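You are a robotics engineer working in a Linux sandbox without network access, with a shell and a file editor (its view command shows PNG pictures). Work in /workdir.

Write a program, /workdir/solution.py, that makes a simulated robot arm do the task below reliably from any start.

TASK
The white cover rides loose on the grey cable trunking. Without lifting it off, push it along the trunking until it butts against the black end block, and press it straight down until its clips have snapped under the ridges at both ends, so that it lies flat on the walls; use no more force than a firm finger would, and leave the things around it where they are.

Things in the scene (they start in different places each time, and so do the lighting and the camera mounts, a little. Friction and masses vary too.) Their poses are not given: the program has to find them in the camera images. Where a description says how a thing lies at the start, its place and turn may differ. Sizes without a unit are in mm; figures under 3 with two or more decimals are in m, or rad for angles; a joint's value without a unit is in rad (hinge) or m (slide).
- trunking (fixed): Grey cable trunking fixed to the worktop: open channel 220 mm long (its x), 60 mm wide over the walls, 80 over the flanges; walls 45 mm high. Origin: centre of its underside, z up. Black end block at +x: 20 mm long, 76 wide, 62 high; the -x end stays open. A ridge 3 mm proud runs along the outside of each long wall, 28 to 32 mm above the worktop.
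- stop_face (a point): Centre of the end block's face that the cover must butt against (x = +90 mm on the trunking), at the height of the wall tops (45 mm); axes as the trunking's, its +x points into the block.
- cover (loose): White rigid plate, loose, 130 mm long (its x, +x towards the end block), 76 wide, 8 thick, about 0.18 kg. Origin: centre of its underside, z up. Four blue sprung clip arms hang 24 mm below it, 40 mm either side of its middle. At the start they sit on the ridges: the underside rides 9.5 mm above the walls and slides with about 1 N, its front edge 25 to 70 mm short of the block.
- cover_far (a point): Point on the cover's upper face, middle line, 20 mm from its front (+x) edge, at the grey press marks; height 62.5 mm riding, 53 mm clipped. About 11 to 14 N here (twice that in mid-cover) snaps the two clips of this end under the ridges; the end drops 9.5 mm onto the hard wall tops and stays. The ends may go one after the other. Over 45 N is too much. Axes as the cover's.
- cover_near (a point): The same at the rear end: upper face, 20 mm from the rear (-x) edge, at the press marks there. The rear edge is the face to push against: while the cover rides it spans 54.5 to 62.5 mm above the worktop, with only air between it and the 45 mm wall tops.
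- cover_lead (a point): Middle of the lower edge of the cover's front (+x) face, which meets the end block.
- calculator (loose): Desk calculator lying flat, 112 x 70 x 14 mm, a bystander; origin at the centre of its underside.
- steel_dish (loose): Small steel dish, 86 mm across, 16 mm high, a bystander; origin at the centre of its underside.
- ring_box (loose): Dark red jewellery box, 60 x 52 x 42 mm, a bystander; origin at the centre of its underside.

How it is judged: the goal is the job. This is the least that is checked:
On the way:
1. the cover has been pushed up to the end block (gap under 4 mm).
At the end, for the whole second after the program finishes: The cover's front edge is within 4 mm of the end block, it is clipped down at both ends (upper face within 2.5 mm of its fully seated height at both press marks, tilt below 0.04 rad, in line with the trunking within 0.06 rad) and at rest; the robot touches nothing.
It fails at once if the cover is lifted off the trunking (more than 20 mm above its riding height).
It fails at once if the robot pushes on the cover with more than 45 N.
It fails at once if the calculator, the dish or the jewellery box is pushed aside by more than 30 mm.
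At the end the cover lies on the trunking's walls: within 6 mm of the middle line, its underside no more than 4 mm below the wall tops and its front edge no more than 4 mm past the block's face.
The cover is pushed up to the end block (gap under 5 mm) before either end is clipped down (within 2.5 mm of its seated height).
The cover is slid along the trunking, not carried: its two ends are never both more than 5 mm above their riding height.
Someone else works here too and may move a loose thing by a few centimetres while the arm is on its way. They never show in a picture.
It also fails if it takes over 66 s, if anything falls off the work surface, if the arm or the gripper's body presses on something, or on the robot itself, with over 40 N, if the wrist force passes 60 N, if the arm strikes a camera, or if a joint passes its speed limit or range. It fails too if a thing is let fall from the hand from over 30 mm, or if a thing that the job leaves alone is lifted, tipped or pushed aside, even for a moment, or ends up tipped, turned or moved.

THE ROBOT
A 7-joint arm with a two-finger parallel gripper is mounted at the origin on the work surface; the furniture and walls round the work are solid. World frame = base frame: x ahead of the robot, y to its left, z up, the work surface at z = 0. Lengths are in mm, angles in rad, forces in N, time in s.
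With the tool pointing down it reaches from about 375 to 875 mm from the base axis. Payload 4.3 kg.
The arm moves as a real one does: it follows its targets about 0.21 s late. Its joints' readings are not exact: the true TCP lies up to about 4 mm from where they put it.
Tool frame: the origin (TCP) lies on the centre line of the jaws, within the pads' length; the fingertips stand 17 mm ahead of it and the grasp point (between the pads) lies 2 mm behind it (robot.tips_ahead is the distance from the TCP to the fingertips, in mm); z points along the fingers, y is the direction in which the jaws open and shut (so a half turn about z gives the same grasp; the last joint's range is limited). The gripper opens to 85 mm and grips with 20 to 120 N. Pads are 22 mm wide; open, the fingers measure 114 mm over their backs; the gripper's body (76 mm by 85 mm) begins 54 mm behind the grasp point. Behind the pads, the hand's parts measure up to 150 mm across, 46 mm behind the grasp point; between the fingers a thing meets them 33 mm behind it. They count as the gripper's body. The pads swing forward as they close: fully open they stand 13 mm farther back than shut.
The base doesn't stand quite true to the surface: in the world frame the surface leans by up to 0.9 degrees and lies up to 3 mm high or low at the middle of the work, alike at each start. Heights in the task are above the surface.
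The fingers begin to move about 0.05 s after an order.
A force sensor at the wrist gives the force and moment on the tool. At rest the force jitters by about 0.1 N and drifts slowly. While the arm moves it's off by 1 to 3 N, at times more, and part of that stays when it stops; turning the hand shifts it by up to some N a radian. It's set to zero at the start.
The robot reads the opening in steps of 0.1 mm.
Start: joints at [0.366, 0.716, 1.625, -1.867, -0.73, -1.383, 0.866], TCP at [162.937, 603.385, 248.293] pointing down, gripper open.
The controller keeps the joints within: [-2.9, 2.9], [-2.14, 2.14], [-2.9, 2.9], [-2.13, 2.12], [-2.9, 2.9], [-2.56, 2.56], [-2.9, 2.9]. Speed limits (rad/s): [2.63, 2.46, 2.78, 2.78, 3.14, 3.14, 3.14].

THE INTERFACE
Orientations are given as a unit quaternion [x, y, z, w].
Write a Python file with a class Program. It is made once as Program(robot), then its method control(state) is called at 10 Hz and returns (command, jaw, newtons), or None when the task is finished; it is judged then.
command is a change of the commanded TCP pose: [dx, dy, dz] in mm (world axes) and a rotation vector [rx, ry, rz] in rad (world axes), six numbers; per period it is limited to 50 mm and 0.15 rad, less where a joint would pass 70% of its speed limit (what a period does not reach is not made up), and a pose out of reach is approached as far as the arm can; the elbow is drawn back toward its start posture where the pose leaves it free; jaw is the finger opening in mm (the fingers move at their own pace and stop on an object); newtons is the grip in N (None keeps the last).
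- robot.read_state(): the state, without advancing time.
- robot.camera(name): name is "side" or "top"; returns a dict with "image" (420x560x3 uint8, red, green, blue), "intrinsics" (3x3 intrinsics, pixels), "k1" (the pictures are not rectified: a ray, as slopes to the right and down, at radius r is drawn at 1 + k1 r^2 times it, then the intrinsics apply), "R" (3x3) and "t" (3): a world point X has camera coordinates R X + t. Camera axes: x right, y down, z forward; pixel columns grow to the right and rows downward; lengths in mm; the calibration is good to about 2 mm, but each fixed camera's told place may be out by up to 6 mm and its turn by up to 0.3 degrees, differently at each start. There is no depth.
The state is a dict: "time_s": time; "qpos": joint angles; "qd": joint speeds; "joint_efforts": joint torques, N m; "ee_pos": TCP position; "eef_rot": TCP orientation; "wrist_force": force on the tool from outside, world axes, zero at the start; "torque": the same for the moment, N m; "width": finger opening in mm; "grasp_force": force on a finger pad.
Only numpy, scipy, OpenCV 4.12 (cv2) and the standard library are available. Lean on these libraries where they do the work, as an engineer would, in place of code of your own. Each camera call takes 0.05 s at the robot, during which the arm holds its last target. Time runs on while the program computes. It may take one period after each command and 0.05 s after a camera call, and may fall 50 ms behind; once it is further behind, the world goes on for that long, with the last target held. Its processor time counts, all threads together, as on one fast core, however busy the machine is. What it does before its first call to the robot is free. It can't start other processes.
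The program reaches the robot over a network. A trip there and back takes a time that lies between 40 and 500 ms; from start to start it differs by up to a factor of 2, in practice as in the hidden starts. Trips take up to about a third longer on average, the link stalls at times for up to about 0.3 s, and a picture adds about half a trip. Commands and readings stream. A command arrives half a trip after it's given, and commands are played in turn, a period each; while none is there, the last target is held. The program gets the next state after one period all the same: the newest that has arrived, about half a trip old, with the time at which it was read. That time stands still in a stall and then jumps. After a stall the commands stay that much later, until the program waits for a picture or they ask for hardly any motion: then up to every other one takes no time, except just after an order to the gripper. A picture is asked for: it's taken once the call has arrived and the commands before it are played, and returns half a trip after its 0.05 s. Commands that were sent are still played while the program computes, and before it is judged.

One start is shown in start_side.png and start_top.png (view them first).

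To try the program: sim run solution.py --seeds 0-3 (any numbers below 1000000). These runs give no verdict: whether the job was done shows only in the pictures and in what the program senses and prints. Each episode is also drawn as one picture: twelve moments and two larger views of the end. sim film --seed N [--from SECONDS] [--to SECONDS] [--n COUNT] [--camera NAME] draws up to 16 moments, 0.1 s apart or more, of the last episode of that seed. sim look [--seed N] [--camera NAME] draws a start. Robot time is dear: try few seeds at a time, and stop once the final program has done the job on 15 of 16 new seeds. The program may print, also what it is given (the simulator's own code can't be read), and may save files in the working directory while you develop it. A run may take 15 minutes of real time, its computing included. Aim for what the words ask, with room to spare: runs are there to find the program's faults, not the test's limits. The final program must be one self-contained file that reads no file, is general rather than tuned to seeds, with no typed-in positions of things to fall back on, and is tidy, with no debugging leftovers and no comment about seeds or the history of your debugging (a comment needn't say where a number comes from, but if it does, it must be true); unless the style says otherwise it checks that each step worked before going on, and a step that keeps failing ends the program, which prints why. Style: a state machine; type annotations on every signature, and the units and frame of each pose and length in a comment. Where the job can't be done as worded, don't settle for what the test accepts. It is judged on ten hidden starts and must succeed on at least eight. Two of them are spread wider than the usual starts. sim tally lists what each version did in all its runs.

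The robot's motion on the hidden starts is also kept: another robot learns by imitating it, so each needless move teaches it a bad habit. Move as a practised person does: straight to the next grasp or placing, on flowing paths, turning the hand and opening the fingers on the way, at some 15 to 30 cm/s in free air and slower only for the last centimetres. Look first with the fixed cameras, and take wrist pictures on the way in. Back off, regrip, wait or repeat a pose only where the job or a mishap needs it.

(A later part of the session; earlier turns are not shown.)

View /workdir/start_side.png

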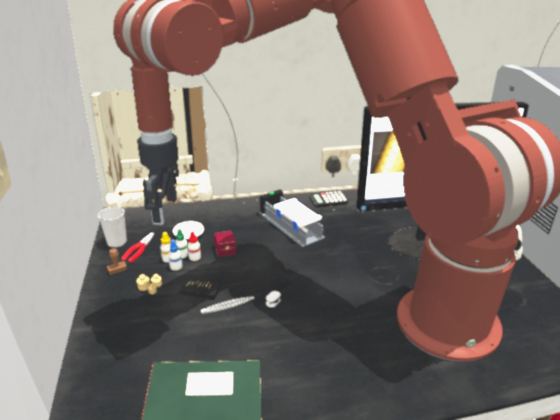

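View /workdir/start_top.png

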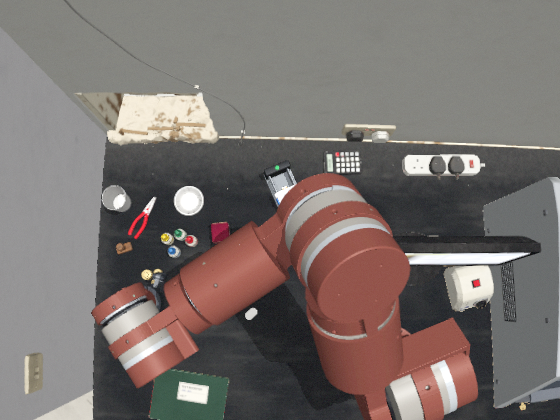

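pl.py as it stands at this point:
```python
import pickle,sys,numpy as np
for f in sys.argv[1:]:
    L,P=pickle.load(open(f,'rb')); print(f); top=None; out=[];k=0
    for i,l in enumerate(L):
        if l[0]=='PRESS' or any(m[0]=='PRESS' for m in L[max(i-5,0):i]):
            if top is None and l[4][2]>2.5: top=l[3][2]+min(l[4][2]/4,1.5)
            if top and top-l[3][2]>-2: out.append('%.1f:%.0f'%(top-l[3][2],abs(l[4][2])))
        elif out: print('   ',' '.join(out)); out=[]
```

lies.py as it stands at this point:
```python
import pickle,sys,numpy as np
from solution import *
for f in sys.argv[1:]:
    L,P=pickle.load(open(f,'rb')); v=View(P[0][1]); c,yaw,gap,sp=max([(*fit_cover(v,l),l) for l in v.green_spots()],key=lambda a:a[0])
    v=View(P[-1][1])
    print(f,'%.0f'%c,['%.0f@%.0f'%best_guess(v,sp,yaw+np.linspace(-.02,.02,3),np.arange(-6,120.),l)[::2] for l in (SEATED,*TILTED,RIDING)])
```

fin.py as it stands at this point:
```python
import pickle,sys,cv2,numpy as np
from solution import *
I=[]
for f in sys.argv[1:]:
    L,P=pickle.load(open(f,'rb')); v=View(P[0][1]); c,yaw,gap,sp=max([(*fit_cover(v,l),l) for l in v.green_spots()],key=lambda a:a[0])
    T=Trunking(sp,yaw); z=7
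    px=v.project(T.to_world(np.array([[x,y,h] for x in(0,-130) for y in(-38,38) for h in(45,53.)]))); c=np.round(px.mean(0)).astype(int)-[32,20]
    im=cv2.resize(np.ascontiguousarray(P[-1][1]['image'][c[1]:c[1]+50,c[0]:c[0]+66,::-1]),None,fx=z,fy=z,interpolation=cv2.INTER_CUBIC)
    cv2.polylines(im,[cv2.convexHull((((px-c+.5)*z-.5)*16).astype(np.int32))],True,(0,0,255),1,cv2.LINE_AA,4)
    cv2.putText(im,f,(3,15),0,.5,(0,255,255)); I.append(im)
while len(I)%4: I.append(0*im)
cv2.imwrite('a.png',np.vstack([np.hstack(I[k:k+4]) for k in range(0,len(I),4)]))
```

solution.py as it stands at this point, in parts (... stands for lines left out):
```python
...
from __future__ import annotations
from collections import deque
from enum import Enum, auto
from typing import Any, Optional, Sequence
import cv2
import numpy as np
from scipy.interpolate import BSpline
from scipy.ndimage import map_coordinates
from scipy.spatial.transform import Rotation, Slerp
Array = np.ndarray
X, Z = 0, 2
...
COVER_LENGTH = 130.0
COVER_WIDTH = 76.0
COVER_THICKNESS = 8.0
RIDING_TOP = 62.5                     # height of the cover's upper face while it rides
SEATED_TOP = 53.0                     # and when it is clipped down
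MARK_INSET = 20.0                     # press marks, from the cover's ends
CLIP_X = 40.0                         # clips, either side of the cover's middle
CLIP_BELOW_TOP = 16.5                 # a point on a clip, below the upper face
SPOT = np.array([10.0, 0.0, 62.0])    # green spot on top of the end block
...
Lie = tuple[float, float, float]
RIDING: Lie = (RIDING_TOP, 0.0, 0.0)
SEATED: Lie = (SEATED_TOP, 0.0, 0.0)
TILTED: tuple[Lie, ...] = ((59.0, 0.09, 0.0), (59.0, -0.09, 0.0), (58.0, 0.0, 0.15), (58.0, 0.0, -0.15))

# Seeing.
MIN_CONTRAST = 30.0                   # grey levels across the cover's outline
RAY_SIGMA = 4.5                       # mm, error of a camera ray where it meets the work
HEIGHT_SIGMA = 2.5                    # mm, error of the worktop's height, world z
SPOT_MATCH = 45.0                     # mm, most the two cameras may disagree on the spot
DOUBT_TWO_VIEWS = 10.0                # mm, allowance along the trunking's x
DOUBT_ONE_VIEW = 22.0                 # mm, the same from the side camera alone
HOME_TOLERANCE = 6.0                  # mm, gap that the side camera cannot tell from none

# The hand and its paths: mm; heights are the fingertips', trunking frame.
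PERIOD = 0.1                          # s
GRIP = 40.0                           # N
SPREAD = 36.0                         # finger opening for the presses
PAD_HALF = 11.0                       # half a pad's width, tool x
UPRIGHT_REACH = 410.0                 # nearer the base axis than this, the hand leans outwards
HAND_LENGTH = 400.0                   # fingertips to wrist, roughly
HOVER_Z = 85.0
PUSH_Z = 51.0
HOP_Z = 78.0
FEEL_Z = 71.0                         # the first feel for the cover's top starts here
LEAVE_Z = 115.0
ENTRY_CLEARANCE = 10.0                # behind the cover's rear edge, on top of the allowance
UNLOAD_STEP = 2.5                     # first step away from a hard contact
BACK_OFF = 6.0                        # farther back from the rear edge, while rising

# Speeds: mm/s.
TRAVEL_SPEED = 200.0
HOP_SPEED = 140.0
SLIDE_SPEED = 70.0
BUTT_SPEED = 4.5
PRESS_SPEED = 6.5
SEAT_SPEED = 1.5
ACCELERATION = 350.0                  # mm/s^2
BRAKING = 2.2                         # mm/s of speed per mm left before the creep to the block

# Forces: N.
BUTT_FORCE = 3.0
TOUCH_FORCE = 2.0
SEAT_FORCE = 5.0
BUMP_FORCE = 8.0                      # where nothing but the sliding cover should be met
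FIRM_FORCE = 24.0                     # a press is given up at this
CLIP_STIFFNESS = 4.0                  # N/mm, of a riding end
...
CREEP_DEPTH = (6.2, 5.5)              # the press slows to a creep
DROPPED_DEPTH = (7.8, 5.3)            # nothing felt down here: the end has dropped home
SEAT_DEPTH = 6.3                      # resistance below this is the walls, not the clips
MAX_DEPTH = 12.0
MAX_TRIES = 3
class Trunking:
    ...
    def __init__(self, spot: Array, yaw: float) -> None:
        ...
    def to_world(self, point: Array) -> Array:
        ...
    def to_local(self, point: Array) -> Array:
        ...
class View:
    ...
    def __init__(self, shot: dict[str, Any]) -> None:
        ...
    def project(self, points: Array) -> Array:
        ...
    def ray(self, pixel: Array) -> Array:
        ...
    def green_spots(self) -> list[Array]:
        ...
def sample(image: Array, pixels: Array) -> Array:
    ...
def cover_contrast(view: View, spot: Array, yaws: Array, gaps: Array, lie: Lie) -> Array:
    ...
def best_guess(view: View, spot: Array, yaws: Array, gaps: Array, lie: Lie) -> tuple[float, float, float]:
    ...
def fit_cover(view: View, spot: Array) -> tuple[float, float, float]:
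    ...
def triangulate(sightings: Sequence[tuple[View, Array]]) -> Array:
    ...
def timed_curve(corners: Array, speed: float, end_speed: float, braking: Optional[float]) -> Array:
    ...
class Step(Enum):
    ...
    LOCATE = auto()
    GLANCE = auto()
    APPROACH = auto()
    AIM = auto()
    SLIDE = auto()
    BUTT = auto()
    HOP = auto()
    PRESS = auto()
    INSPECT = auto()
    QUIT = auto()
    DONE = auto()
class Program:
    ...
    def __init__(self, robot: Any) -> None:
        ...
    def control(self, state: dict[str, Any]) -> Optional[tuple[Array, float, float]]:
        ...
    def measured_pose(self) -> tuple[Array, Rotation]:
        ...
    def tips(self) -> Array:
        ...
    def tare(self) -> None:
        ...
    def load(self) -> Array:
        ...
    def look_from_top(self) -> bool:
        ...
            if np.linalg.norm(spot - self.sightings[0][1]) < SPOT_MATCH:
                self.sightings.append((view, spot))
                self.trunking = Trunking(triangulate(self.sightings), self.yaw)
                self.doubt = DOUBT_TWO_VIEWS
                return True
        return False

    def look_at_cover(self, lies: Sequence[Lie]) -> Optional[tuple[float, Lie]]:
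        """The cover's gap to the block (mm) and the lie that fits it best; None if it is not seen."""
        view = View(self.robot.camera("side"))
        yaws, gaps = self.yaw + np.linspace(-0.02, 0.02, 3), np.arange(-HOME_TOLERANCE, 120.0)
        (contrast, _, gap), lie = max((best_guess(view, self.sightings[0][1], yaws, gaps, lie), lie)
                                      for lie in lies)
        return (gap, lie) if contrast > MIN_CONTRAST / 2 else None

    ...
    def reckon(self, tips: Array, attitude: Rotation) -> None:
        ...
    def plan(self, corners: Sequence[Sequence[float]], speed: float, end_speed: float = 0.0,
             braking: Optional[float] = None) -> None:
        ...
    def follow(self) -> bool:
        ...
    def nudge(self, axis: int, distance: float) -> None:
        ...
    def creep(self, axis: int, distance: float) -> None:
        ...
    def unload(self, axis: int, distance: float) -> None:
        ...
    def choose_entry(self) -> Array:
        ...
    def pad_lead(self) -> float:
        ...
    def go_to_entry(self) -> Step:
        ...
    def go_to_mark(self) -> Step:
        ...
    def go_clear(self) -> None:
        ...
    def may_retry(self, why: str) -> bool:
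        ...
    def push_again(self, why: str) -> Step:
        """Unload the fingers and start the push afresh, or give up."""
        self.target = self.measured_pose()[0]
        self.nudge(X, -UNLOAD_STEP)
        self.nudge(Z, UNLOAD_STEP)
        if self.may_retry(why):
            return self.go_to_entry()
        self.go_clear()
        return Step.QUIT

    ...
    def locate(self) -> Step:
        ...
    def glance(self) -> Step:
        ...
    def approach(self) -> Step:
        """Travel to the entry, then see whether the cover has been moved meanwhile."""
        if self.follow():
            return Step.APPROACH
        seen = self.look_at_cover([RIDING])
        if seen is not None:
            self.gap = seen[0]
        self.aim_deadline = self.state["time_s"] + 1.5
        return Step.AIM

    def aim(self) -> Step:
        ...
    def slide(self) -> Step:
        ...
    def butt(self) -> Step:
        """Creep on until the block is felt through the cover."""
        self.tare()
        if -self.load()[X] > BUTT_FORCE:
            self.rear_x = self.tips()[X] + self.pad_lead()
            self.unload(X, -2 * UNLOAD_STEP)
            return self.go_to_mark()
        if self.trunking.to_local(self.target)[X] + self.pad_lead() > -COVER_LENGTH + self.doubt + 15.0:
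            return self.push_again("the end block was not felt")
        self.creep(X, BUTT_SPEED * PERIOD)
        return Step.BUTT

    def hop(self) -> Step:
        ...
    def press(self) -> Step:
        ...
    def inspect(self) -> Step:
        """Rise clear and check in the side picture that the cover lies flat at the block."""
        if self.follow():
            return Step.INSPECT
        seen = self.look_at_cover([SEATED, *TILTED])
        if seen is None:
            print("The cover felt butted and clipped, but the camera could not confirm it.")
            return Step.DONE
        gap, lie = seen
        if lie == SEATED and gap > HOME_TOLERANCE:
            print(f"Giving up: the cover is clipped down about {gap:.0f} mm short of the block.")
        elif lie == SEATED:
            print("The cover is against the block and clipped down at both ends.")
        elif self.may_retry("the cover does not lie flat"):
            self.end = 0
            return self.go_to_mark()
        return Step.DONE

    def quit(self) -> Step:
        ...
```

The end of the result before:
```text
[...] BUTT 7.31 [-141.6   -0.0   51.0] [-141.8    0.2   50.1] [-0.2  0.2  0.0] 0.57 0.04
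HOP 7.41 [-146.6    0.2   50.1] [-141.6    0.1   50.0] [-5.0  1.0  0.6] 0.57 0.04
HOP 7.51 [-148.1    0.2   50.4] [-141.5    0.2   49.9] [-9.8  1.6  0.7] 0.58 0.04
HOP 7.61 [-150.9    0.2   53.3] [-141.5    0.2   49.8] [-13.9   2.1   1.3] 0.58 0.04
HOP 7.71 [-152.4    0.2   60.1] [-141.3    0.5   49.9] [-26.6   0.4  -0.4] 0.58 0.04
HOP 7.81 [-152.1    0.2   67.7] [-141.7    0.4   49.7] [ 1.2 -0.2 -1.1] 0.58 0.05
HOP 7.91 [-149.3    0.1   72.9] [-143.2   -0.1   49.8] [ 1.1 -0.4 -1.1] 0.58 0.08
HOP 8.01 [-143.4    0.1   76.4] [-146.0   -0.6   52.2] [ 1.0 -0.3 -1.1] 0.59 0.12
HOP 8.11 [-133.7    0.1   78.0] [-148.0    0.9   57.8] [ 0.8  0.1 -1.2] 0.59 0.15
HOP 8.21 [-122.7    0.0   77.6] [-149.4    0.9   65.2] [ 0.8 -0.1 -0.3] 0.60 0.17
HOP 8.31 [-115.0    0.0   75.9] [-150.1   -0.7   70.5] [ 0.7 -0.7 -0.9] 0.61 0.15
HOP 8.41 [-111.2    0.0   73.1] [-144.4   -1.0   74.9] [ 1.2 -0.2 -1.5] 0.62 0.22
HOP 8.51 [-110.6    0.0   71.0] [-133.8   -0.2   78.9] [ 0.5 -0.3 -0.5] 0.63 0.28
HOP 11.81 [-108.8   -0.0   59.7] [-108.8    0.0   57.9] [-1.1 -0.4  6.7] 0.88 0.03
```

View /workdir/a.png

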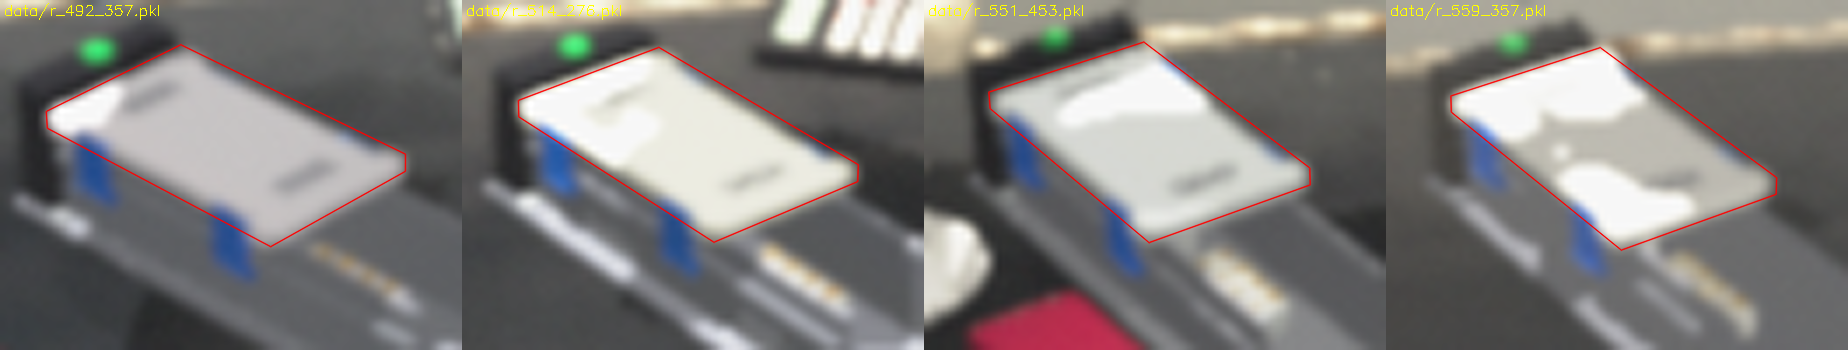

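```bash
cd /workdir; python3 - <<'E'
s=open('solution.py').read()
def rep(a,b):
    global s
    assert s.count(a)==1,a
    s=s.replace(a,b)
rep(s[s.index("    def look_at_cover"):s.index("    # Moving")],'''    def look_at_cover(self, lie: Lie, rivals: Sequence[Lie] = ()) -> Optional[tuple[float, bool]]:
        """The cover's gap to the block (mm) and whether it lies as expected; None if it is not seen."""
        view, spot = View(self.robot.camera("side")), self.sightings[0][1]
        yaws, gaps = self.yaw + np.linspace(-0.02, 0.02, 3), np.arange(-HOME_TOLERANCE, 120.0)
        contrast, _, gap = best_guess(view, spot, yaws, gaps, lie)
        rival = max((best_guess(view, spot, yaws, gaps, other)[0] for other in rivals), default=0.0)
        if max(contrast, rival) < MIN_CONTRAST / 2:
            return None
        return gap, rival < RIVAL_MARGIN * contrast

''')
rep("look_at_cover([RIDING])","look_at_cover(RIDING)")
rep("look_at_cover([SEATED, *TILTED])","look_at_cover(SEATED, (RIDING, *TILTED))")
rep("gap, lie = seen","gap, flat = seen")
rep("if lie == SEATED and","if flat and")
rep("elif lie == SEATED:","elif flat:")
rep("RAY_SIGMA = 4.5 ","RIVAL_MARGIN = 1.2                    # how much better an unexpected lie must fit to be believed\nRAY_SIGMA = 4.5 ")
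rep("self.unload(X, -2 * UNLOAD_STEP)","self.unload(X, -UNLOAD_STEP)")
rep("BACK_OFF = 6.0","BACK_OFF = 9.0")
rep("BUTT_SPEED = 4.5","BUTT_SPEED = 4.0")
rep('''        """Unload the fingers and start the push afresh, or give up."""
''','''        """Unload the fingers and start the push afresh with a wider allowance, or give up."""
        self.doubt += DOUBT_TWO_VIEWS
''')
open('solution.py','w').write(s)
d=open('devtail.py').read()
d=d.replace("(s,top)","(s,*top)").replace("(top)","(*top)")
open('devtail.py','w').write(d)
E
mv data/r_* old2; cat solution.py devtail.py > dev.py
mk(){ cat dev.py > $1; cat >> $1 <<E
_t=triangulate
def triangulate(s): return _t(s)+np.array([$2,$3,0])
E
}
mk f1.py 8 14; mk f2.py -5 -12; echo "RIVAL_MARGIN=0.5; MAX_TRIES=2" >> f2.py
sim run f1.py --seeds 101; sim run f2.py --seeds 102;  python3 pl.py data/r_*; python3 lies.py data/r_*; python3 fin.py data/r_*
```

```text
seed 101: ran (14.77 s, 0.07 s of it while the program computed)
  peaks (forces smoothed over 0.04 s; joint_speed as a share of its limit): {'wrist_N': 37.04, 'joint_speed': 0.49}
  printed:
    The cover is against the block and clipped down at both ends.
    data/r_559_467.pkl yaw 26.0 gaps [(55.4, (54.0, True)), (54.0, (0.0, True))] stop err -13.7 top 65.4 top-side [-10.    1.3] minq4 -2.124
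    lean 0.00 peak x 37 z 10
seed 101 drawn, picture: /workdir/pics/film_28_101.png
1 run
seed 102: ran (29.82 s, 0.07 s of it while the program computed)
  peaks (forces smoothed over 0.04 s; joint_speed as a share of its limit): {'wrist_N': 10.59, 'joint_speed': 0.66}
  printed:
    Trying again: the cover does not lie flat.
    Giving up: the cover does not lie flat.
    data/r_554_345.pkl yaw 25.7 gaps [(61.0, (61.0, True)), (61.0, (-2.0, False)), (61.0, (-2.0, False))] stop err 6.4 top 64.0 top-side [ 8.4 10.7] minq4 -2.125
    lean 0.00 peak x 9 z 11
seed 102 drawn, picture: /workdir/pics/film_29_102.png
1 run
data/r_554_345.pkl
    0.8:3 1.7:6 2.8:2 3.7:5 4.5:0 5.3:0 5.9:0 6.2:0 6.3:0 6.4:0 6.5:0 6.6:0 6.9:0 7.2:2 7.3:3 7.4:5 7.4:5 7.5:6 7.6:9 7.7:11 7.8:10
    -1.9:0 -1.2:1 -0.7:3 -0.1:4 0.5:0 1.4:0 2.1:0 2.7:0 3.3:0 3.9:0 4.5:0 5.1:0 5.5:0 5.7:0 5.8:0 5.9:0 5.2:0
    -1.6:0 -0.8:0 -0.1:0 0.4:0 1.0:0 1.7:0 2.3:0 2.9:0 3.1:0 3.8:0 4.5:0 5.1:0 5.7:0 6.1:0 6.3:0 6.4:0 6.6:0 6.7:0 6.9:0 7.1:0 7.2:0 7.4:0 7.5:0 7.7:0 7.8:0 8.0:0 8.1:0 8.1:0 7.8:0
    -1.5:0 -0.9:0 -0.2:0 0.6:0 1.2:0 1.9:0 2.5:0 3.2:0 3.9:0 4.5:0 5.1:0 5.4:0 5.6:0 5.7:0 5.0:0 3.6:0
data/r_559_467.pkl
    1.1:4 1.7:6 2.3:9 3.1:5 3.9:0 4.7:0 5.3:1 5.9:0 6.4:0 6.7:0 6.9:1 7.0:2 7.1:3 7.3:5 7.4:7 7.5:9 7.6:10 7.4:5 6.9:0
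    -1.8:0 -1.1:1 -0.6:3 -0.0:4 0.7:0 1.5:0 2.3:0 3.0:0 3.5:0 4.1:0 4.8:0 5.4:0 5.9:0 6.2:0 6.0:0 4.8:0
data/r_554_345.pkl 121 ['109@-2', '52@10', '76@5', '100@5', '56@4', '69@11']
data/r_559_467.pkl 141 ['102@0', '53@12', '74@8', '100@7', '51@8', '68@16']
```

```bash
cd /workdir; sed -i 's/^DOUBT_TWO_VIEWS = 10.0/DOUBT_TWO_VIEWS = 12.0/' solution.py; sed -n '1,100p;225,$p' solution.py
```

```bash
cd /workdir; mv data/r_* old2; python3 - <<'E'
import pickle,glob,cv2,numpy as np
I=[]
for f in sorted(glob.glob('old*/r_*'))[:12]:
    L,P=pickle.load(open(f,'rb'))
    I.append(cv2.resize(cv2.addWeighted(P[0][1]['image'],.5,P[-1][1]['image'],.5,0)[170:290,160:360,::-1],None,fx=2,fy=2))
cv2.imwrite('b.png',np.vstack([np.hstack(I[k:k+4]) for k in range(0,12,4)]))
E
```

View /workdir/b.png

```text
"""Slide the trunking's cover up to the end block and clip it down at both ends.

The shut fingers come down behind the cover and push it until the block is felt. Then they
spread across its width, so that it cannot roll, and press each end through its snap. The
arm is stiff and answers about 0.4 s late, so contacts are met at a creep and left at once,
and the last press stops short of the hard wall tops: the clips pull the cover down.

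Units: mm, rad, N, s. Frames:
  world     the robot's base frame, z up.
  trunking  origin on the worktop under the middle of the end block's stop face,
            x along the channel into the block, z up.
"""
from __future__ import annotations

from collections import deque
from enum import Enum, auto
from typing import Any, Optional, Sequence

import cv2
import numpy as np
from scipy.interpolate import BSpline
from scipy.ndimage import map_coordinates
from scipy.spatial.transform import Rotation, Slerp

Array = np.ndarray
X, Z = 0, 2

# The parts: mm, trunking frame.
COVER_LENGTH = 130.0
COVER_WIDTH = 76.0
COVER_THICKNESS = 8.0
RIDING_TOP = 62.5                     # height of the cover's upper face while it rides
SEATED_TOP = 53.0                     # and when it is clipped down
MARK_INSET = 20.0                     # press marks, from the cover's ends
CLIP_X = 40.0                         # clips, either side of the cover's middle
CLIP_BELOW_TOP = 16.5                 # a point on a clip, below the upper face
SPOT = np.array([10.0, 0.0, 62.0])    # green spot on top of the end block

# Ways the cover can lie: upper face's height at its middle (mm), slopes along trunking x and y.
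Lie = tuple[float, float, float]
RIDING: Lie = (RIDING_TOP, 0.0, 0.0)
SEATED: Lie = (SEATED_TOP, 0.0, 0.0)
TILTED: tuple[Lie, ...] = ((59.0, 0.09, 0.0), (59.0, -0.09, 0.0), (58.0, 0.0, 0.15), (58.0, 0.0, -0.15))

# Seeing.
MIN_CONTRAST = 30.0                   # grey levels across the cover's outline
RIVAL_MARGIN = 1.2                    # how much better an unexpected lie must fit to be believed
RAY_SIGMA = 4.5                       # mm, error of a camera ray where it meets the work
HEIGHT_SIGMA = 2.5                    # mm, error of the worktop's height, world z
SPOT_MATCH = 45.0                     # mm, most the two cameras may disagree on the spot
DOUBT_TWO_VIEWS = 12.0                # mm, allowance along the trunking's x
DOUBT_ONE_VIEW = 22.0                 # mm, the same from the side camera alone
HOME_TOLERANCE = 6.0                  # mm, gap that the side camera cannot tell from none

# The hand and its paths: mm; heights are the fingertips', trunking frame.
PERIOD = 0.1                          # s
GRIP = 40.0                           # N
SPREAD = 36.0                         # finger opening for the presses
PAD_HALF = 11.0                       # half a pad's width, tool x
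UPRIGHT_REACH = 410.0                 # nearer the base axis than this, the hand leans outwards
HAND_LENGTH = 400.0                   # fingertips to wrist, roughly
HOVER_Z = 85.0
PUSH_Z = 51.0
HOP_Z = 78.0
FEEL_Z = 71.0                         # the first feel for the cover's top starts here
LEAVE_Z = 115.0
ENTRY_CLEARANCE = 10.0                # behind the cover's rear edge, on top of the allowance
UNLOAD_STEP = 2.5                     # first step away from a hard contact
BACK_OFF = 9.0                        # farther back from the rear edge, while rising

# Speeds: mm/s.
TRAVEL_SPEED = 200.0
HOP_SPEED = 140.0
SLIDE_SPEED = 70.0
BUTT_SPEED = 4.0
PRESS_SPEED = 6.5
SEAT_SPEED = 1.5
ACCELERATION = 350.0                  # mm/s^2
BRAKING = 2.2                         # mm/s of speed per mm left before the creep to the block

# Forces: N.
BUTT_FORCE = 3.0
TOUCH_FORCE = 2.0
SEAT_FORCE = 5.0
BUMP_FORCE = 8.0                      # where nothing but the sliding cover should be met
FIRM_FORCE = 24.0                     # a press is given up at this
CLIP_STIFFNESS = 4.0                  # N/mm, of a riding end

# Depths of the fingertips below the near end's riding height: mm; pairs are (near, far).
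# The near end goes first and is pressed onto the walls, cushioned by the far clips.
CREEP_DEPTH = (6.2, 5.5)              # the press slows to a creep
DROPPED_DEPTH = (7.8, 5.3)            # nothing felt down here: the end has dropped home
SEAT_DEPTH = 6.3                      # resistance below this is the walls, not the clips
MAX_DEPTH = 12.0

MAX_TRIES = 3


class Trunking:
    """The trunking frame: origin in mm, world frame; yaw in rad about world z."""

    Speeds are in mm/s; braking (1/s) makes the speed fall in step with the way left.
    """
    knots = np.r_[0, 0, np.linspace(0, 1, len(corners) - 1), 1, 1]
    curve = BSpline(knots, corners, 2)
    u = np.linspace(0, 1, 240)
    points, first, second = curve(u), curve(u, 1), curve(u, 2)
    way = np.r_[0, np.linalg.norm(np.diff(points, axis=0), axis=1).cumsum()]
    radius = np.linalg.norm(first, axis=1) ** 3 / (np.linalg.norm(np.cross(first, second), axis=1) + 1e-9)
    limit = np.minimum(speed, np.sqrt(ACCELERATION * radius))
    if braking is not None:
        limit = np.minimum(limit, end_speed + braking * (way[-1] - way))
    limit[0], limit[-1] = 0.0, end_speed
    pace = np.sqrt((limit ** 2 + 2 * ACCELERATION * np.abs(way[:, None] - way)).min(1))
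    time = np.r_[0, (2 * np.diff(way) / (pace[1:] + pace[:-1] + 1e-9)).cumsum()]
    ticks = np.linspace(0, time[-1], int(time[-1] / PERIOD) + 2)[1:]
    return curve(np.interp(ticks, time, u))


class Step(Enum):
    """The machine's states; each is handled by the Program method of the same name."""
    LOCATE = auto()
    GLANCE = auto()
    APPROACH = auto()
    AIM = auto()
    SLIDE = auto()
    BUTT = auto()
    HOP = auto()
    PRESS = auto()
    INSPECT = auto()
    QUIT = auto()
    DONE = auto()


class Program:
    """State machine; every handler moves the fingertips' target and returns the next step."""

    def __init__(self, robot: Any) -> None:
        self.robot = robot
        self.tip_offset = np.array([0.0, 0.0, robot.tips_ahead])   # mm, tool frame
        self.step = Step.LOCATE
        self.failures = {step: 0 for step in Step}
        self.state: dict[str, Any] = {}
        self.fresh = True                      # False while the link stalls
        self.forces: deque[Array] = deque(maxlen=9)   # N, world frame, latest readings
        self.free_force = np.zeros(3)          # N, world frame, the reading before a contact
        self.target = np.zeros(3)              # mm, world frame, fingertips
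        self.attitude = Rotation.identity()    # tool to world, target
        self.sent = (self.target, self.attitude)      # the two as last commanded
        self.jaw = 0.0                         # mm, finger opening
        self.path: deque[tuple[Array, Rotation]] = deque()   # coming targets and attitudes
        self.trunking = Trunking(SPOT, 0.0)    # replaced by locate() before any motion
        self.sightings: list[tuple[View, Array]] = []   # the spot (mm, world frame), side first
        self.yaw = 0.0                         # rad, the trunking's, about world z
        self.gap = 0.0                         # mm, cover's front edge to the block
        self.doubt = DOUBT_ONE_VIEW            # mm, trunking x
        self.lean = 0.0                        # rad, of the hand, about trunking y
        self.offsets: deque[Array] = deque(maxlen=15)   # mm, trunking frame, fingertips less target
        self.rear_x = -COVER_LENGTH            # mm, trunking x, rear edge of the butted cover
        self.felt_top: Optional[float] = None  # mm, trunking z, riding height as felt
        self.end = 0                           # end being pressed: 0 near, 1 far
        self.aim_deadline = 0.0                # s

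    def control(self, state: dict[str, Any]) -> Optional[tuple[Array, float, float]]:
        """One period: the change of TCP pose (mm, rad, world axes), jaw (mm) and grip (N)."""
        self.fresh = not self.state or state["time_s"] > self.state["time_s"] + PERIOD / 4
        self.state = state
        if self.fresh:
            self.forces.append(np.asarray(state["wrist_force"], float))
        if self.step in (Step.LOCATE, Step.AIM):
            # The controller drops motion that it cannot make, so the target is read back at rest.
            self.reckon(*self.measured_pose())
        self.step = getattr(self, self.step.name.lower())()
        if self.step is Step.DONE:
            return None
        (tips, attitude), self.sent = self.sent, (self.target, self.attitude)
        shift = self.target - tips - self.attitude.apply(self.tip_offset) + attitude.apply(self.tip_offset)
        return np.r_[shift, (self.attitude * attitude.inv()).as_rotvec()], self.jaw, GRIP

    # Sensing

    def measured_pose(self) -> tuple[Array, Rotation]:
        """The fingertips' place (mm) and the tool's attitude as read, world frame."""
        attitude = Rotation.from_quat(self.state["eef_rot"])
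        return self.state["ee_pos"] + attitude.apply(self.tip_offset), attitude

    def tips(self) -> Array:
        """The fingertips as read: mm, trunking frame."""
        return self.trunking.to_local(self.measured_pose()[0])

    def tare(self) -> None:
        """Follow the force sensor's offset; the median passes over a contact's first readings."""
        self.free_force = np.median(self.forces, axis=0)

    def load(self) -> Array:
        """Contact force on the fingertips: N, trunking frame."""
        return self.trunking.rotation.inv().apply(self.forces[-1] - self.free_force)

    def look_from_top(self) -> bool:
        """Refine the trunking's place with the top camera; False if it cannot see the spot."""
        view = View(self.robot.camera("top"))
        for spot in view.green_spots():
            if np.linalg.norm(spot - self.sightings[0][1]) < SPOT_MATCH:
                self.sightings.append((view, spot))
                self.trunking = Trunking(triangulate(self.sightings), self.yaw)
                self.doubt = DOUBT_TWO_VIEWS
                return True
        return False

    def look_at_cover(self, lie: Lie, rivals: Sequence[Lie] = ()) -> Optional[tuple[float, bool]]:
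        """The cover's gap to the block (mm) and whether it lies as expected; None if it is not seen."""
        view, spot = View(self.robot.camera("side")), self.sightings[0][1]
        yaws, gaps = self.yaw + np.linspace(-0.02, 0.02, 3), np.arange(-HOME_TOLERANCE, 120.0)
        contrast, _, gap = best_guess(view, spot, yaws, gaps, lie)
        rival = max((best_guess(view, spot, yaws, gaps, other)[0] for other in rivals), default=0.0)
        if max(contrast, rival) < MIN_CONTRAST / 2:
            return None
        return gap, rival < RIVAL_MARGIN * contrast

    # Moving

    def reckon(self, tips: Array, attitude: Rotation) -> None:
        """Take a fingertip pose (mm, world frame) as the one the controller holds; moves nothing."""
        self.target, self.attitude = self.sent = tips, attitude

    def plan(self, corners: Sequence[Sequence[float]], speed: float, end_speed: float = 0.0,
             braking: Optional[float] = None) -> None:
        """Lay a curve from the target past corners (mm, trunking frame), turning on the way."""
        points = timed_curve(np.vstack([self.target, self.trunking.to_world(np.array(corners))]),
                             speed, end_speed, braking)
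        goal = self.trunking.rotation * Rotation.from_euler("xy", [np.pi, self.lean])
        share = (1 - np.cos(np.linspace(0, np.pi, len(points) + 1)[1:])) / 2
        turn = Slerp([0, 1], Rotation.concatenate([self.attitude, goal]))
        self.path = deque(zip(points, turn(share)))

    def follow(self) -> bool:
        """Take the next point of the curve; False if none is left."""
        if not self.path:
            return False
        self.target, self.attitude = self.path.popleft()
        return True

    def nudge(self, axis: int, distance: float) -> None:
        """Move the target by a distance (mm) along an axis of the trunking frame."""
        self.target = self.target + self.trunking.rotation.apply(np.eye(3)[axis] * distance)

    def creep(self, axis: int, distance: float) -> None:
        """A nudge towards a contact, held back while the link stalls."""
        if self.fresh:
            self.offsets.append(self.tips() - self.trunking.to_local(self.target))
            self.nudge(axis, distance)

    def unload(self, axis: int, distance: float) -> None:
        """A nudge off a contact; the creep before it shows where the target truly is on the other axes."""
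        if self.offsets:
            offset = np.median(self.offsets, axis=0)
            offset[axis] = 0.0
            self.reckon(self.target + self.trunking.rotation.apply(offset), self.attitude)
            self.offsets.clear()
        self.nudge(axis, distance)

    def choose_entry(self) -> Array:
        """The point above the way in (mm, trunking frame); sets the lean needed to reach it."""
        x = -(self.gap + COVER_LENGTH + PAD_HALF + self.doubt + ENTRY_CLEARANCE)
        entry = np.array([x, 0.0, HOVER_Z])
        shortfall = UPRIGHT_REACH - np.linalg.norm(self.trunking.to_world(entry)[:2])
        self.lean = float(np.clip(shortfall / HAND_LENGTH, 0.0, 0.3))
        return entry - [self.pad_lead() - PAD_HALF, 0.0, 0.0]

    def pad_lead(self) -> float:
        """How far ahead of the fingertips' centre the pads meet the cover: mm, trunking x."""
        return float(PAD_HALF / np.cos(self.lean) + (RIDING_TOP - PUSH_Z) * np.tan(self.lean))

    def go_to_entry(self) -> Step:
        """Head for the point above the channel behind the cover, in a shallow arch."""
        here, entry = self.trunking.to_local(self.target), self.choose_entry()
        rise = [[here[X], here[1], HOVER_Z]] if here[Z] < HOP_Z else []
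        arch = 0.25 * here + 0.75 * entry
        arch[Z] = max(arch[Z], HOVER_Z) + 0.06 * np.linalg.norm(entry - here)
        self.plan(rise + [arch, entry], TRAVEL_SPEED)
        return Step.APPROACH

    def go_to_mark(self) -> Step:
        """Hop to just above the press mark of the end in hand."""
        here = self.trunking.to_local(self.target)
        x = self.rear_x + (MARK_INSET, COVER_LENGTH - MARK_INSET)[self.end]
        z = FEEL_Z if self.felt_top is None else self.felt_top + 6.0
        crest = max(HOP_Z, z + 7.0)
        self.lean = 0.0
        if self.step in (Step.SLIDE, Step.BUTT):
            # Draw back before rising, or the pads would drag the rear edge up with them.
            rise = [[here[X] - BACK_OFF, here[1], height] for height in (here[Z], crest)]
        else:
            rise = [[here[X], here[1], crest]]
        self.plan(rise + [[x, 0.0, crest], [x, 0.0, z]], HOP_SPEED, PRESS_SPEED)
        return Step.HOP

    def go_clear(self) -> None:
        """Rise straight off the work."""
        here = self.trunking.to_local(self.target)
        above = np.array([here[X], here[1], max(LEAVE_Z, here[Z] + 1.0)])
        self.plan([(here + above) / 2, above], TRAVEL_SPEED)

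    def may_retry(self, why: str) -> bool:
        """Count a failure of the present step and say whether it gets another try."""
        self.failures[self.step] += 1
        again = self.failures[self.step] < MAX_TRIES
        print(f"{'Trying again' if again else 'Giving up'}: {why}.")
        return again

    def push_again(self, why: str) -> Step:
        """Unload the fingers and start the push afresh with a wider allowance, or give up."""
        self.doubt += DOUBT_TWO_VIEWS
        self.target = self.measured_pose()[0]
        self.nudge(X, -UNLOAD_STEP)
        self.nudge(Z, UNLOAD_STEP)
        if self.may_retry(why):
            return self.go_to_entry()
        self.go_clear()
        return Step.QUIT

    # States

    def locate(self) -> Step:
        """Find the block's green spot and the cover that lies in line with it."""
        view = View(self.robot.camera("side"))
        spots = view.green_spots()
        fits = [fit_cover(view, spot) for spot in spots]
        if not fits or max(fits)[0] < MIN_CONTRAST:
            return Step.LOCATE if self.may_retry("the cover and end block were not seen") else Step.DONE
        _, self.yaw, self.gap = max(fits)
        spot = spots[fits.index(max(fits))]
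        self.sightings = [(view, spot)]
        self.trunking = Trunking(spot, self.yaw)
        seen_twice = self.look_from_top()
        self.go_to_entry()
        self.follow()
        return Step.APPROACH if seen_twice else Step.GLANCE

    def glance(self) -> Step:
        """The elbow hid the block from the top camera: look again once it has swung away."""
        if np.linalg.norm(self.path[-1][0] - self.target) > 130.0:   # mm
            self.follow()
            return Step.GLANCE
        self.look_from_top()
        self.go_to_entry()
        return self.approach()

    def approach(self) -> Step:
        """Travel to the entry, then see whether the cover has been moved meanwhile."""
        if self.follow():
            return Step.APPROACH
        seen = self.look_at_cover(RIDING)
        if seen is not None:
            self.gap = seen[0]
        self.aim_deadline = self.state["time_s"] + 1.5
        return Step.AIM

    def aim(self) -> Step:
        """As soon as the arm is still, curve down behind the cover and on towards the block."""
        if np.abs(self.state["qd"]).max() > 0.06 and self.state["time_s"] < self.aim_deadline:   # rad/s
            return Step.AIM
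        x = self.choose_entry()[X]
        creep_x = max(-COVER_LENGTH - self.pad_lead() - self.doubt, x + 6.0)
        self.plan([[x, 0.0, HOP_Z], [x, 0.0, PUSH_Z + 12.0], [x, 0.0, PUSH_Z],
                   [min(x + 16.0, creep_x - 1.0), 0.0, PUSH_Z], [creep_x, 0.0, PUSH_Z]],
                  SLIDE_SPEED, BUTT_SPEED, BRAKING)
        self.offsets.clear()
        self.follow()
        return Step.SLIDE

    def slide(self) -> Step:
        """Push the cover most of the way."""
        self.tare()
        near_block = len(self.path) < 8
        if not self.path or (near_block and -self.load()[X] > BUTT_FORCE):
            return self.butt()
        if np.linalg.norm(self.load()) > BUMP_FORCE:
            return self.push_again("the fingers met something short of the end block")
        if self.fresh or not near_block:
            self.follow()
        return Step.SLIDE

    def butt(self) -> Step:
        """Creep on until the block is felt through the cover."""
        self.tare()
        if -self.load()[X] > BUTT_FORCE:
            self.rear_x = self.tips()[X] + self.pad_lead()
            self.unload(X, -UNLOAD_STEP)
            return self.go_to_mark()
        if self.trunking.to_local(self.target)[X] + self.pad_lead() > -COVER_LENGTH + self.doubt + 15.0:
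            return self.push_again("the end block was not felt")
        self.creep(X, BUTT_SPEED * PERIOD)
        return Step.BUTT

    def hop(self) -> Step:
        """Move over to a press mark, spreading the fingers once they are out of the channel."""
        if self.tips()[Z] > PUSH_Z + 4.0 or not self.path:
            self.jaw = SPREAD
        return Step.HOP if self.follow() else self.press()

    def press(self) -> Step:
        """Press one end down through the snap, until it has dropped away or lies on the walls."""
        height = self.tips()[Z]
        if self.felt_top is None or height > self.felt_top + 3.0:
            self.tare()
        force = self.load()[Z]
        if self.felt_top is None and force > TOUCH_FORCE:
            self.felt_top = height + min(force / CLIP_STIFFNESS, 1.5)
        top = RIDING_TOP if self.felt_top is None else self.felt_top
        ordered_depth = top - self.trunking.to_local(self.target)[Z]
        dropped = force < TOUCH_FORCE and top - height > DROPPED_DEPTH[self.end]
        on_walls = force > SEAT_FORCE and top - height > SEAT_DEPTH
        if self.felt_top is not None and (dropped or on_walls):
            self.unload(Z, UNLOAD_STEP)
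            if self.end == 0:
                self.end = 1
                return self.go_to_mark()
            self.go_clear()
            return Step.INSPECT
        if force > FIRM_FORCE or ordered_depth > MAX_DEPTH:
            self.unload(Z, 2 * UNLOAD_STEP)
            if self.may_retry(f"the {('near', 'far')[self.end]} end did not seat "
                              f"({force:.0f} N at {top - height:.1f} mm down)"):
                return self.go_to_mark()
            self.go_clear()
            return Step.QUIT
        left = CREEP_DEPTH[self.end] - ordered_depth
        self.creep(Z, -np.clip(left, SEAT_SPEED * PERIOD, PRESS_SPEED * PERIOD))
        return Step.PRESS

    def inspect(self) -> Step:
        """Rise clear and check in the side picture that the cover lies flat at the block."""
        if self.follow():
            return Step.INSPECT
        seen = self.look_at_cover(SEATED, (RIDING, *TILTED))
        if seen is None:
            print("The cover felt butted and clipped, but the camera could not confirm it.")
            return Step.DONE
        gap, flat = seen
        if flat and gap > HOME_TOLERANCE:
            print(f"Giving up: the cover is clipped down about {gap:.0f} mm short of the block.")
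        elif flat:
            print("The cover is against the block and clipped down at both ends.")
        elif self.may_retry("the cover does not lie flat"):
            self.end = 0
            return self.go_to_mark()
        return Step.DONE

    def quit(self) -> Step:
        """Finish rising clear after a failure."""
        return Step.QUIT if self.follow() else Step.DONE
```

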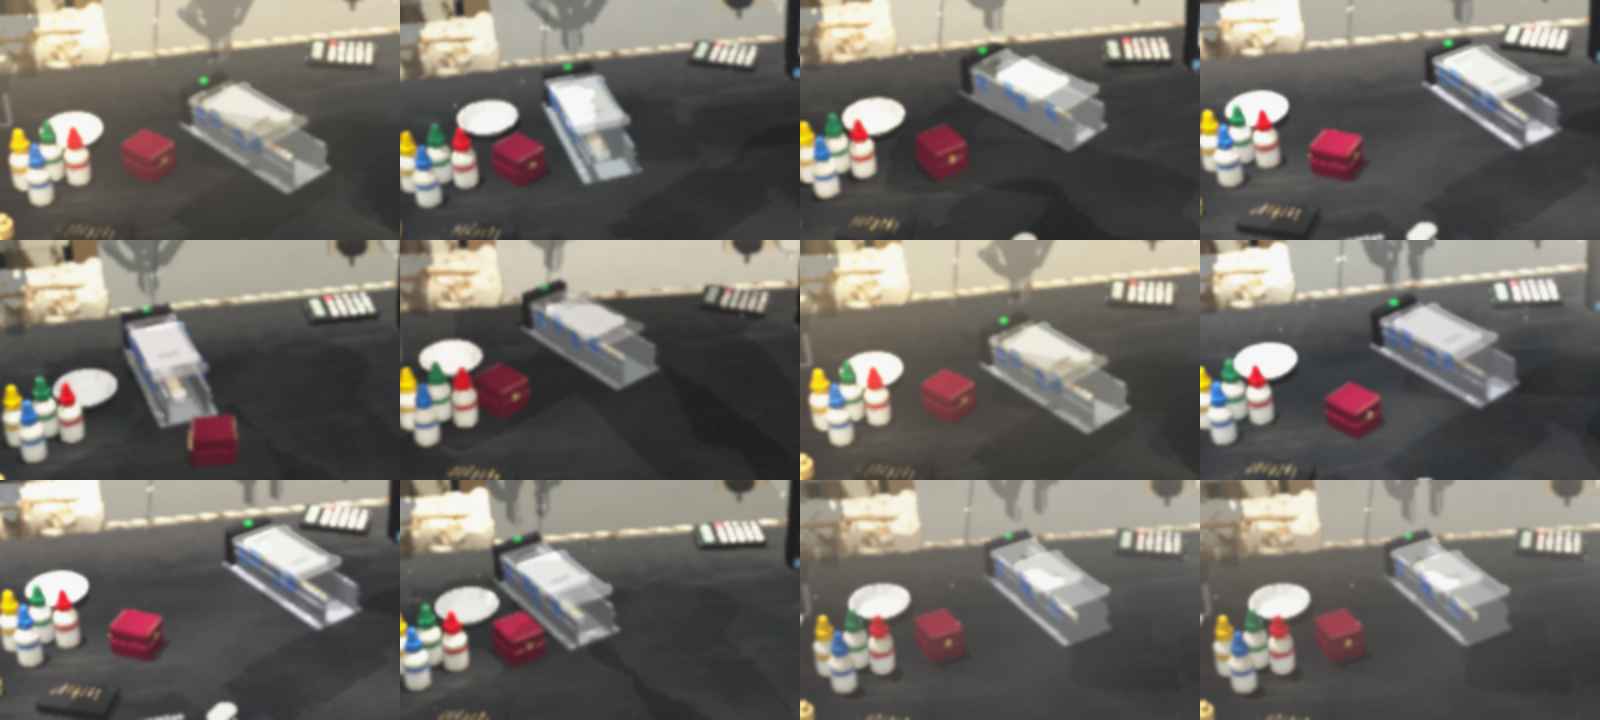

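```bash
cd /workdir; sim run solution.py --seeds 200-207; sim film --seed 200 --from 17 --n 1 --camera side
```

```text
seed 200: ran (19.27 s, 0.06 s of it while the program computed)
  peaks (forces smoothed over 0.04 s; joint_speed as a share of its limit): {'wrist_N': 9.33, 'joint_speed': 0.66}
  printed:
    The cover is against the block and clipped down at both ends.
seed 201: ran (19.26 s, 0.06 s of it while the program computed)
  peaks (forces smoothed over 0.04 s; joint_speed as a share of its limit): {'wrist_N': 11.38, 'joint_speed': 0.66}
  printed:
    The cover is against the block and clipped down at both ends.
seed 202: ran (18.59 s, 0.07 s of it while the program computed)
  peaks (forces smoothed over 0.04 s; joint_speed as a share of its limit): {'wrist_N': 24.51, 'joint_speed': 0.69}
  printed:
    The cover is against the block and clipped down at both ends.
seed 203: ran (20.21 s)
  peaks (forces smoothed over 0.04 s; joint_speed as a share of its limit): {'wrist_N': 9.71, 'joint_speed': 0.69}
  printed:
    The cover is against the block and clipped down at both ends.
seed 204: ran (19.91 s)
  peaks (forces smoothed over 0.04 s; joint_speed as a share of its limit): {'wrist_N': 26.1, 'joint_speed': 0.66}
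  printed:
    The cover is against the block and clipped down at both ends.
seed 205: ran (20.19 s, 0.05 s of it while the program computed)
  peaks (forces smoothed over 0.04 s; joint_speed as a share of its limit): {'wrist_N': 23.93, 'joint_speed': 0.6}
  printed:
    The cover is against the block and clipped down at both ends.
seed 206: ran (19.32 s, 0.07 s of it while the program computed)
  peaks (forces smoothed over 0.04 s; joint_speed as a share of its limit): {'wrist_N': 9.36, 'joint_speed': 0.66}
  printed:
    The cover is against the block and clipped down at both ends.
seed 207: ran (19.91 s, 0.06 s of it while the program computed)
  peaks (forces smoothed over 0.04 s; joint_speed as a share of its limit): {'wrist_N': 8.72, 'joint_speed': 0.55}
  printed:
    The cover is against the block and clipped down at both ends.
seed 200 drawn, picture: /workdir/pics/film_37_200.png
seed 201 drawn, picture: /workdir/pics/film_37_201.png
seed 202 drawn, picture: /workdir/pics/film_37_202.png
seed 203 drawn, picture: /workdir/pics/film_37_203.png
seed 204 drawn, picture: /workdir/pics/film_37_204.png
seed 205 drawn, picture: /workdir/pics/film_37_205.png
seed 206 drawn, picture: /workdir/pics/film_37_206.png
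seed 207 drawn, picture: /workdir/pics/film_37_207.png
8 run
picture: /workdir/pics/part_0_200.png
```

```bash
cd /workdir; sim run solution.py --seeds 208-215 | grep -v printed; python3 - <<'E'
import cv2,glob,numpy as np
I=[]
for s in range(200,216):
    im=cv2.imread(glob.glob(f'pics/film_*_{s}.png')[0])
    c=cv2.resize(im[850:965,815:975],None,fx=3,fy=3,interpolation=cv2.INTER_CUBIC); c=cv2.convertScaleAbs(c,alpha=1.4)
    cv2.putText(c,str(s),(3,18),0,.6,(0,255,255),2); I.append(c)
cv2.imwrite('a.png',np.vstack([np.hstack(I[k:k+4]) for k in range(0,16,4)]))
E
sim tally | tail -8
```

View /workdir/a.png

```text
seed 208: ran (18.27 s, 0.07 s of it while the program computed)
  peaks (forces smoothed over 0.04 s; joint_speed as a share of its limit): {'wrist_N': 10.69, 'joint_speed': 0.59}
    The cover is against the block and clipped down at both ends.
seed 209: ran (19.8 s)
  peaks (forces smoothed over 0.04 s; joint_speed as a share of its limit): {'wrist_N': 9.23, 'joint_speed': 0.59}
    The cover is against the block and clipped down at both ends.
seed 210: ran (20.21 s, 0.07 s of it while the program computed)
  peaks (forces smoothed over 0.04 s; joint_speed as a share of its limit): {'wrist_N': 9.11, 'joint_speed': 0.68}
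    The cover is against the block and clipped down at both ends.
seed 211: ran (21.91 s, 0.07 s of it while the program computed)
  peaks (forces smoothed over 0.04 s; joint_speed as a share of its limit): {'wrist_N': 21.52, 'joint_speed': 0.65}
    The cover is against the block and clipped down at both ends.
seed 212: ran (20.44 s, 0.07 s of it while the program computed)
  peaks (forces smoothed over 0.04 s; joint_speed as a share of its limit): {'wrist_N': 8.98, 'joint_speed': 0.66}
    The cover is against the block and clipped down at both ends.
seed 213: ran (19.66 s, 0.07 s of it while the program computed)
  peaks (forces smoothed over 0.04 s; joint_speed as a share of its limit): {'wrist_N': 24.62, 'joint_speed': 0.53}
    The cover is against the block and clipped down at both ends.
seed 214: ran (19.42 s, 0.07 s of it while the program computed)
  peaks (forces smoothed over 0.04 s; joint_speed as a share of its limit): {'wrist_N': 21.83, 'joint_speed': 0.66}
    The cover is against the block and clipped down at both ends.
seed 215: ran (17.6 s, 0.05 s of it while the program computed)
  peaks (forces smoothed over 0.04 s; joint_speed as a share of its limit): {'wrist_N': 8.61, 'joint_speed': 0.47}
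    The cover is against the block and clipped down at both ends.
seed 208 drawn, picture: /workdir/pics/film_45_208.png
seed 209 drawn, picture: /workdir/pics/film_45_209.png
seed 210 drawn, picture: /workdir/pics/film_45_210.png
seed 211 drawn, picture: /workdir/pics/film_45_211.png
seed 212 drawn, picture: /workdir/pics/film_45_212.png
seed 213 drawn, picture: /workdir/pics/film_45_213.png
seed 214 drawn, picture: /workdir/pics/film_45_214.png
seed 215 drawn, picture: /workdir/pics/film_45_215.png
8 run
version 2, e1.py: 1 runs, on seeds 1; peak wrist force 45 N, highest fall 1 mm, largest shift of a thing to be left alone 0 mm
version 3, dev.py: 2 runs, on seeds 0-1; peak wrist force 24 N, highest fall 1 mm, largest shift of a thing to be left alone 0 mm
version 4, dev.py: 4 runs, on seeds 8,14-15,38; peak wrist force 53 N, highest fall 1 mm, largest shift of a thing to be left alone 0 mm
version 5, dev.py: 6 runs, on seeds 8,38,100-103; peak wrist force 27 N, highest fall 1 mm, largest shift of a thing to be left alone 0 mm
version 6, dev.py: 4 runs, on seeds 38,101-103; peak wrist force 25 N, highest fall 1 mm, largest shift of a thing to be left alone 0 mm
version 7, f1.py: 1 runs, on seeds 101; peak wrist force 37 N, highest fall 1 mm, largest shift of a thing to be left alone 0 mm
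version 8, f2.py: 1 runs, on seeds 102; peak wrist force 11 N, highest fall 1 mm, largest shift of a thing to be left alone 0 mm
version 9, solution.py as it stands: 16 runs, on seeds 200-215; peak wrist force 26 N, highest fall 1 mm, largest shift of a thing to be left alone 0 mm
```

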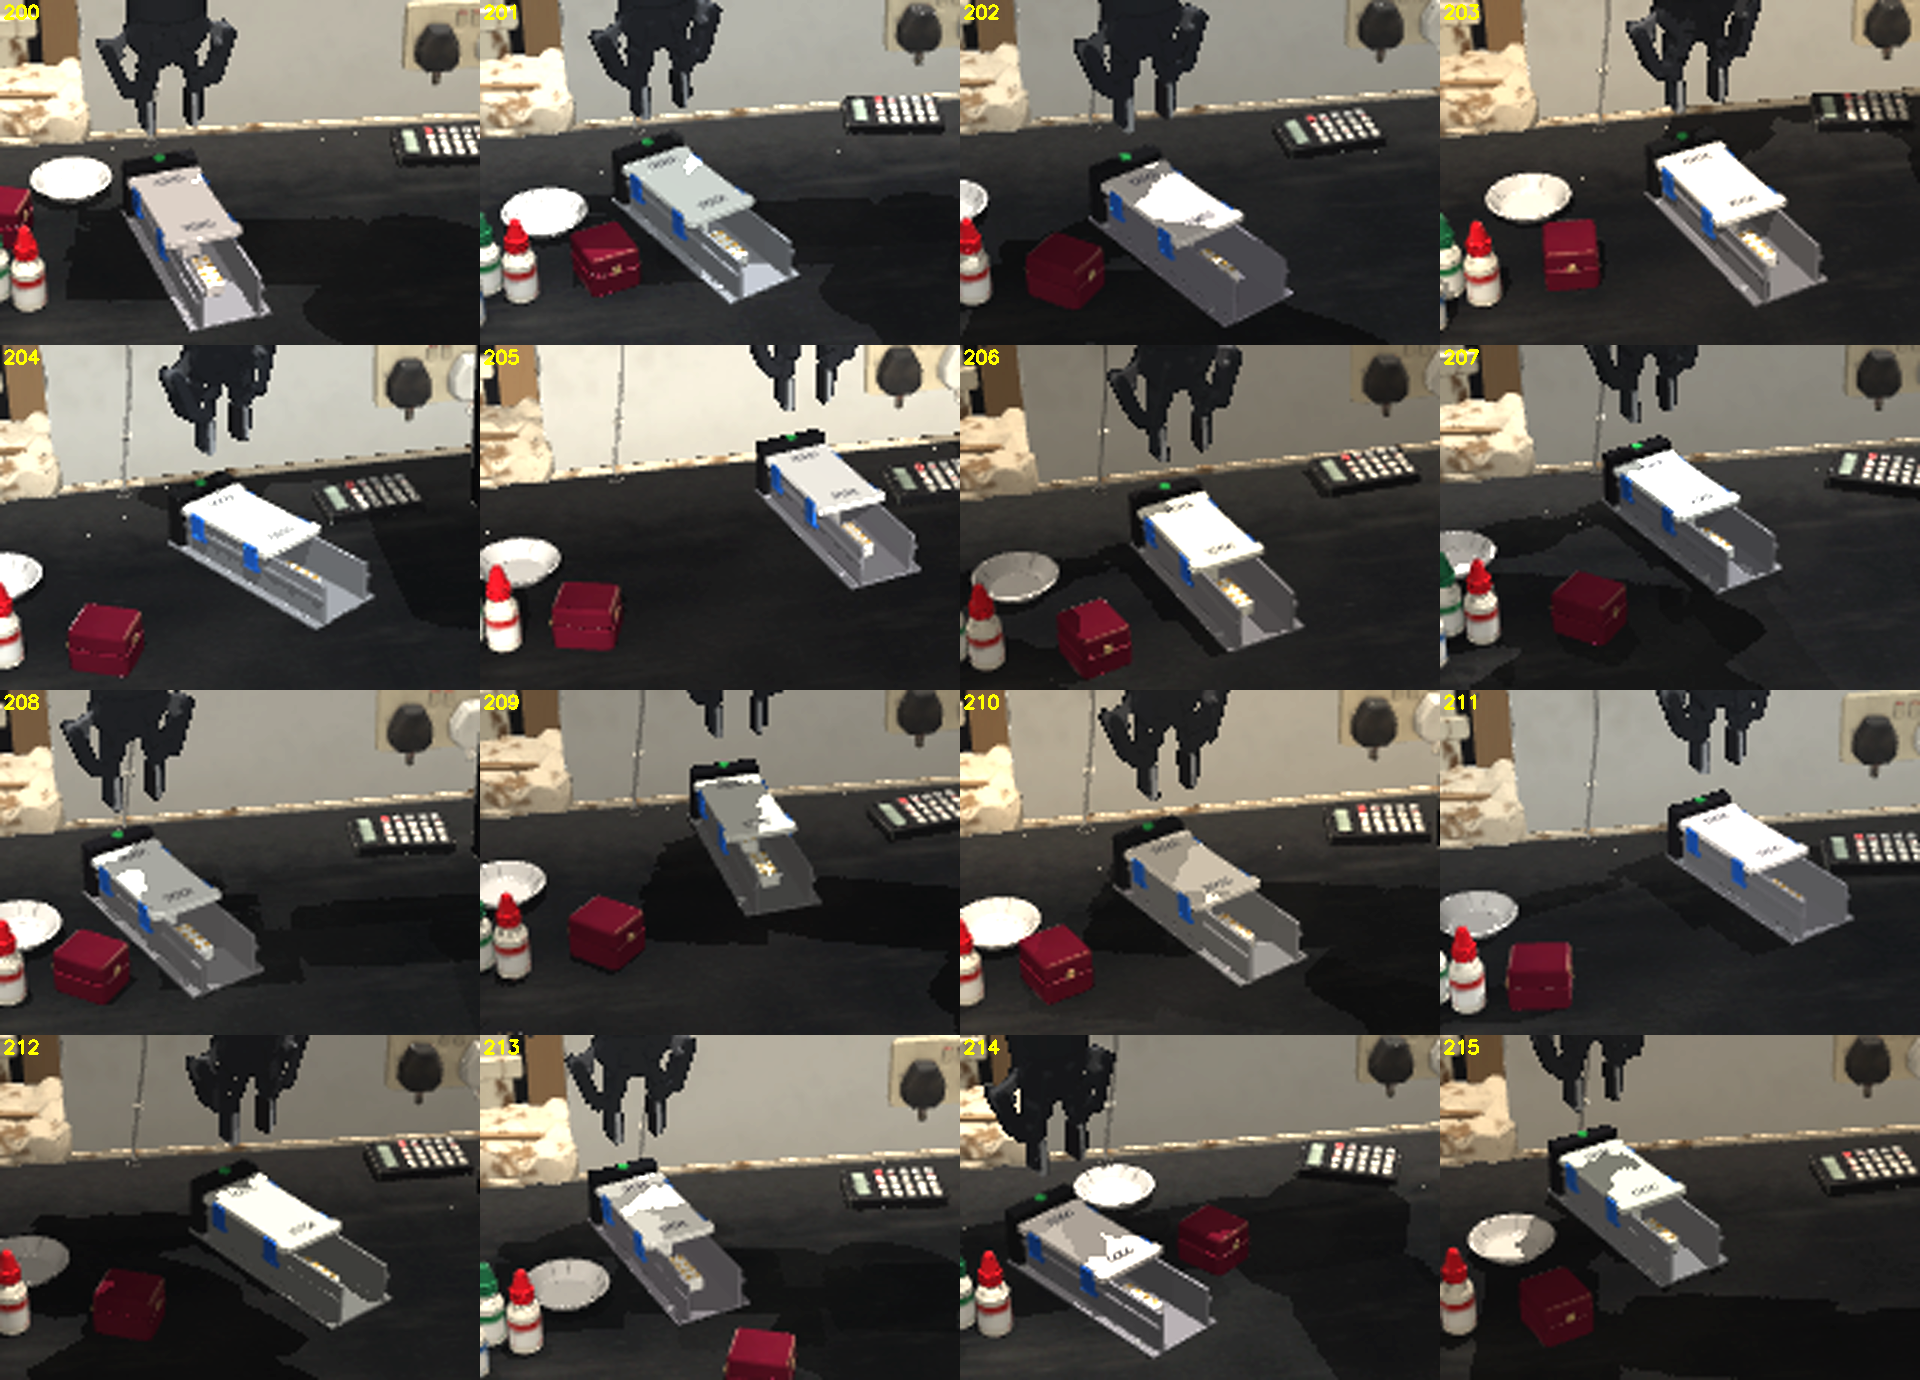

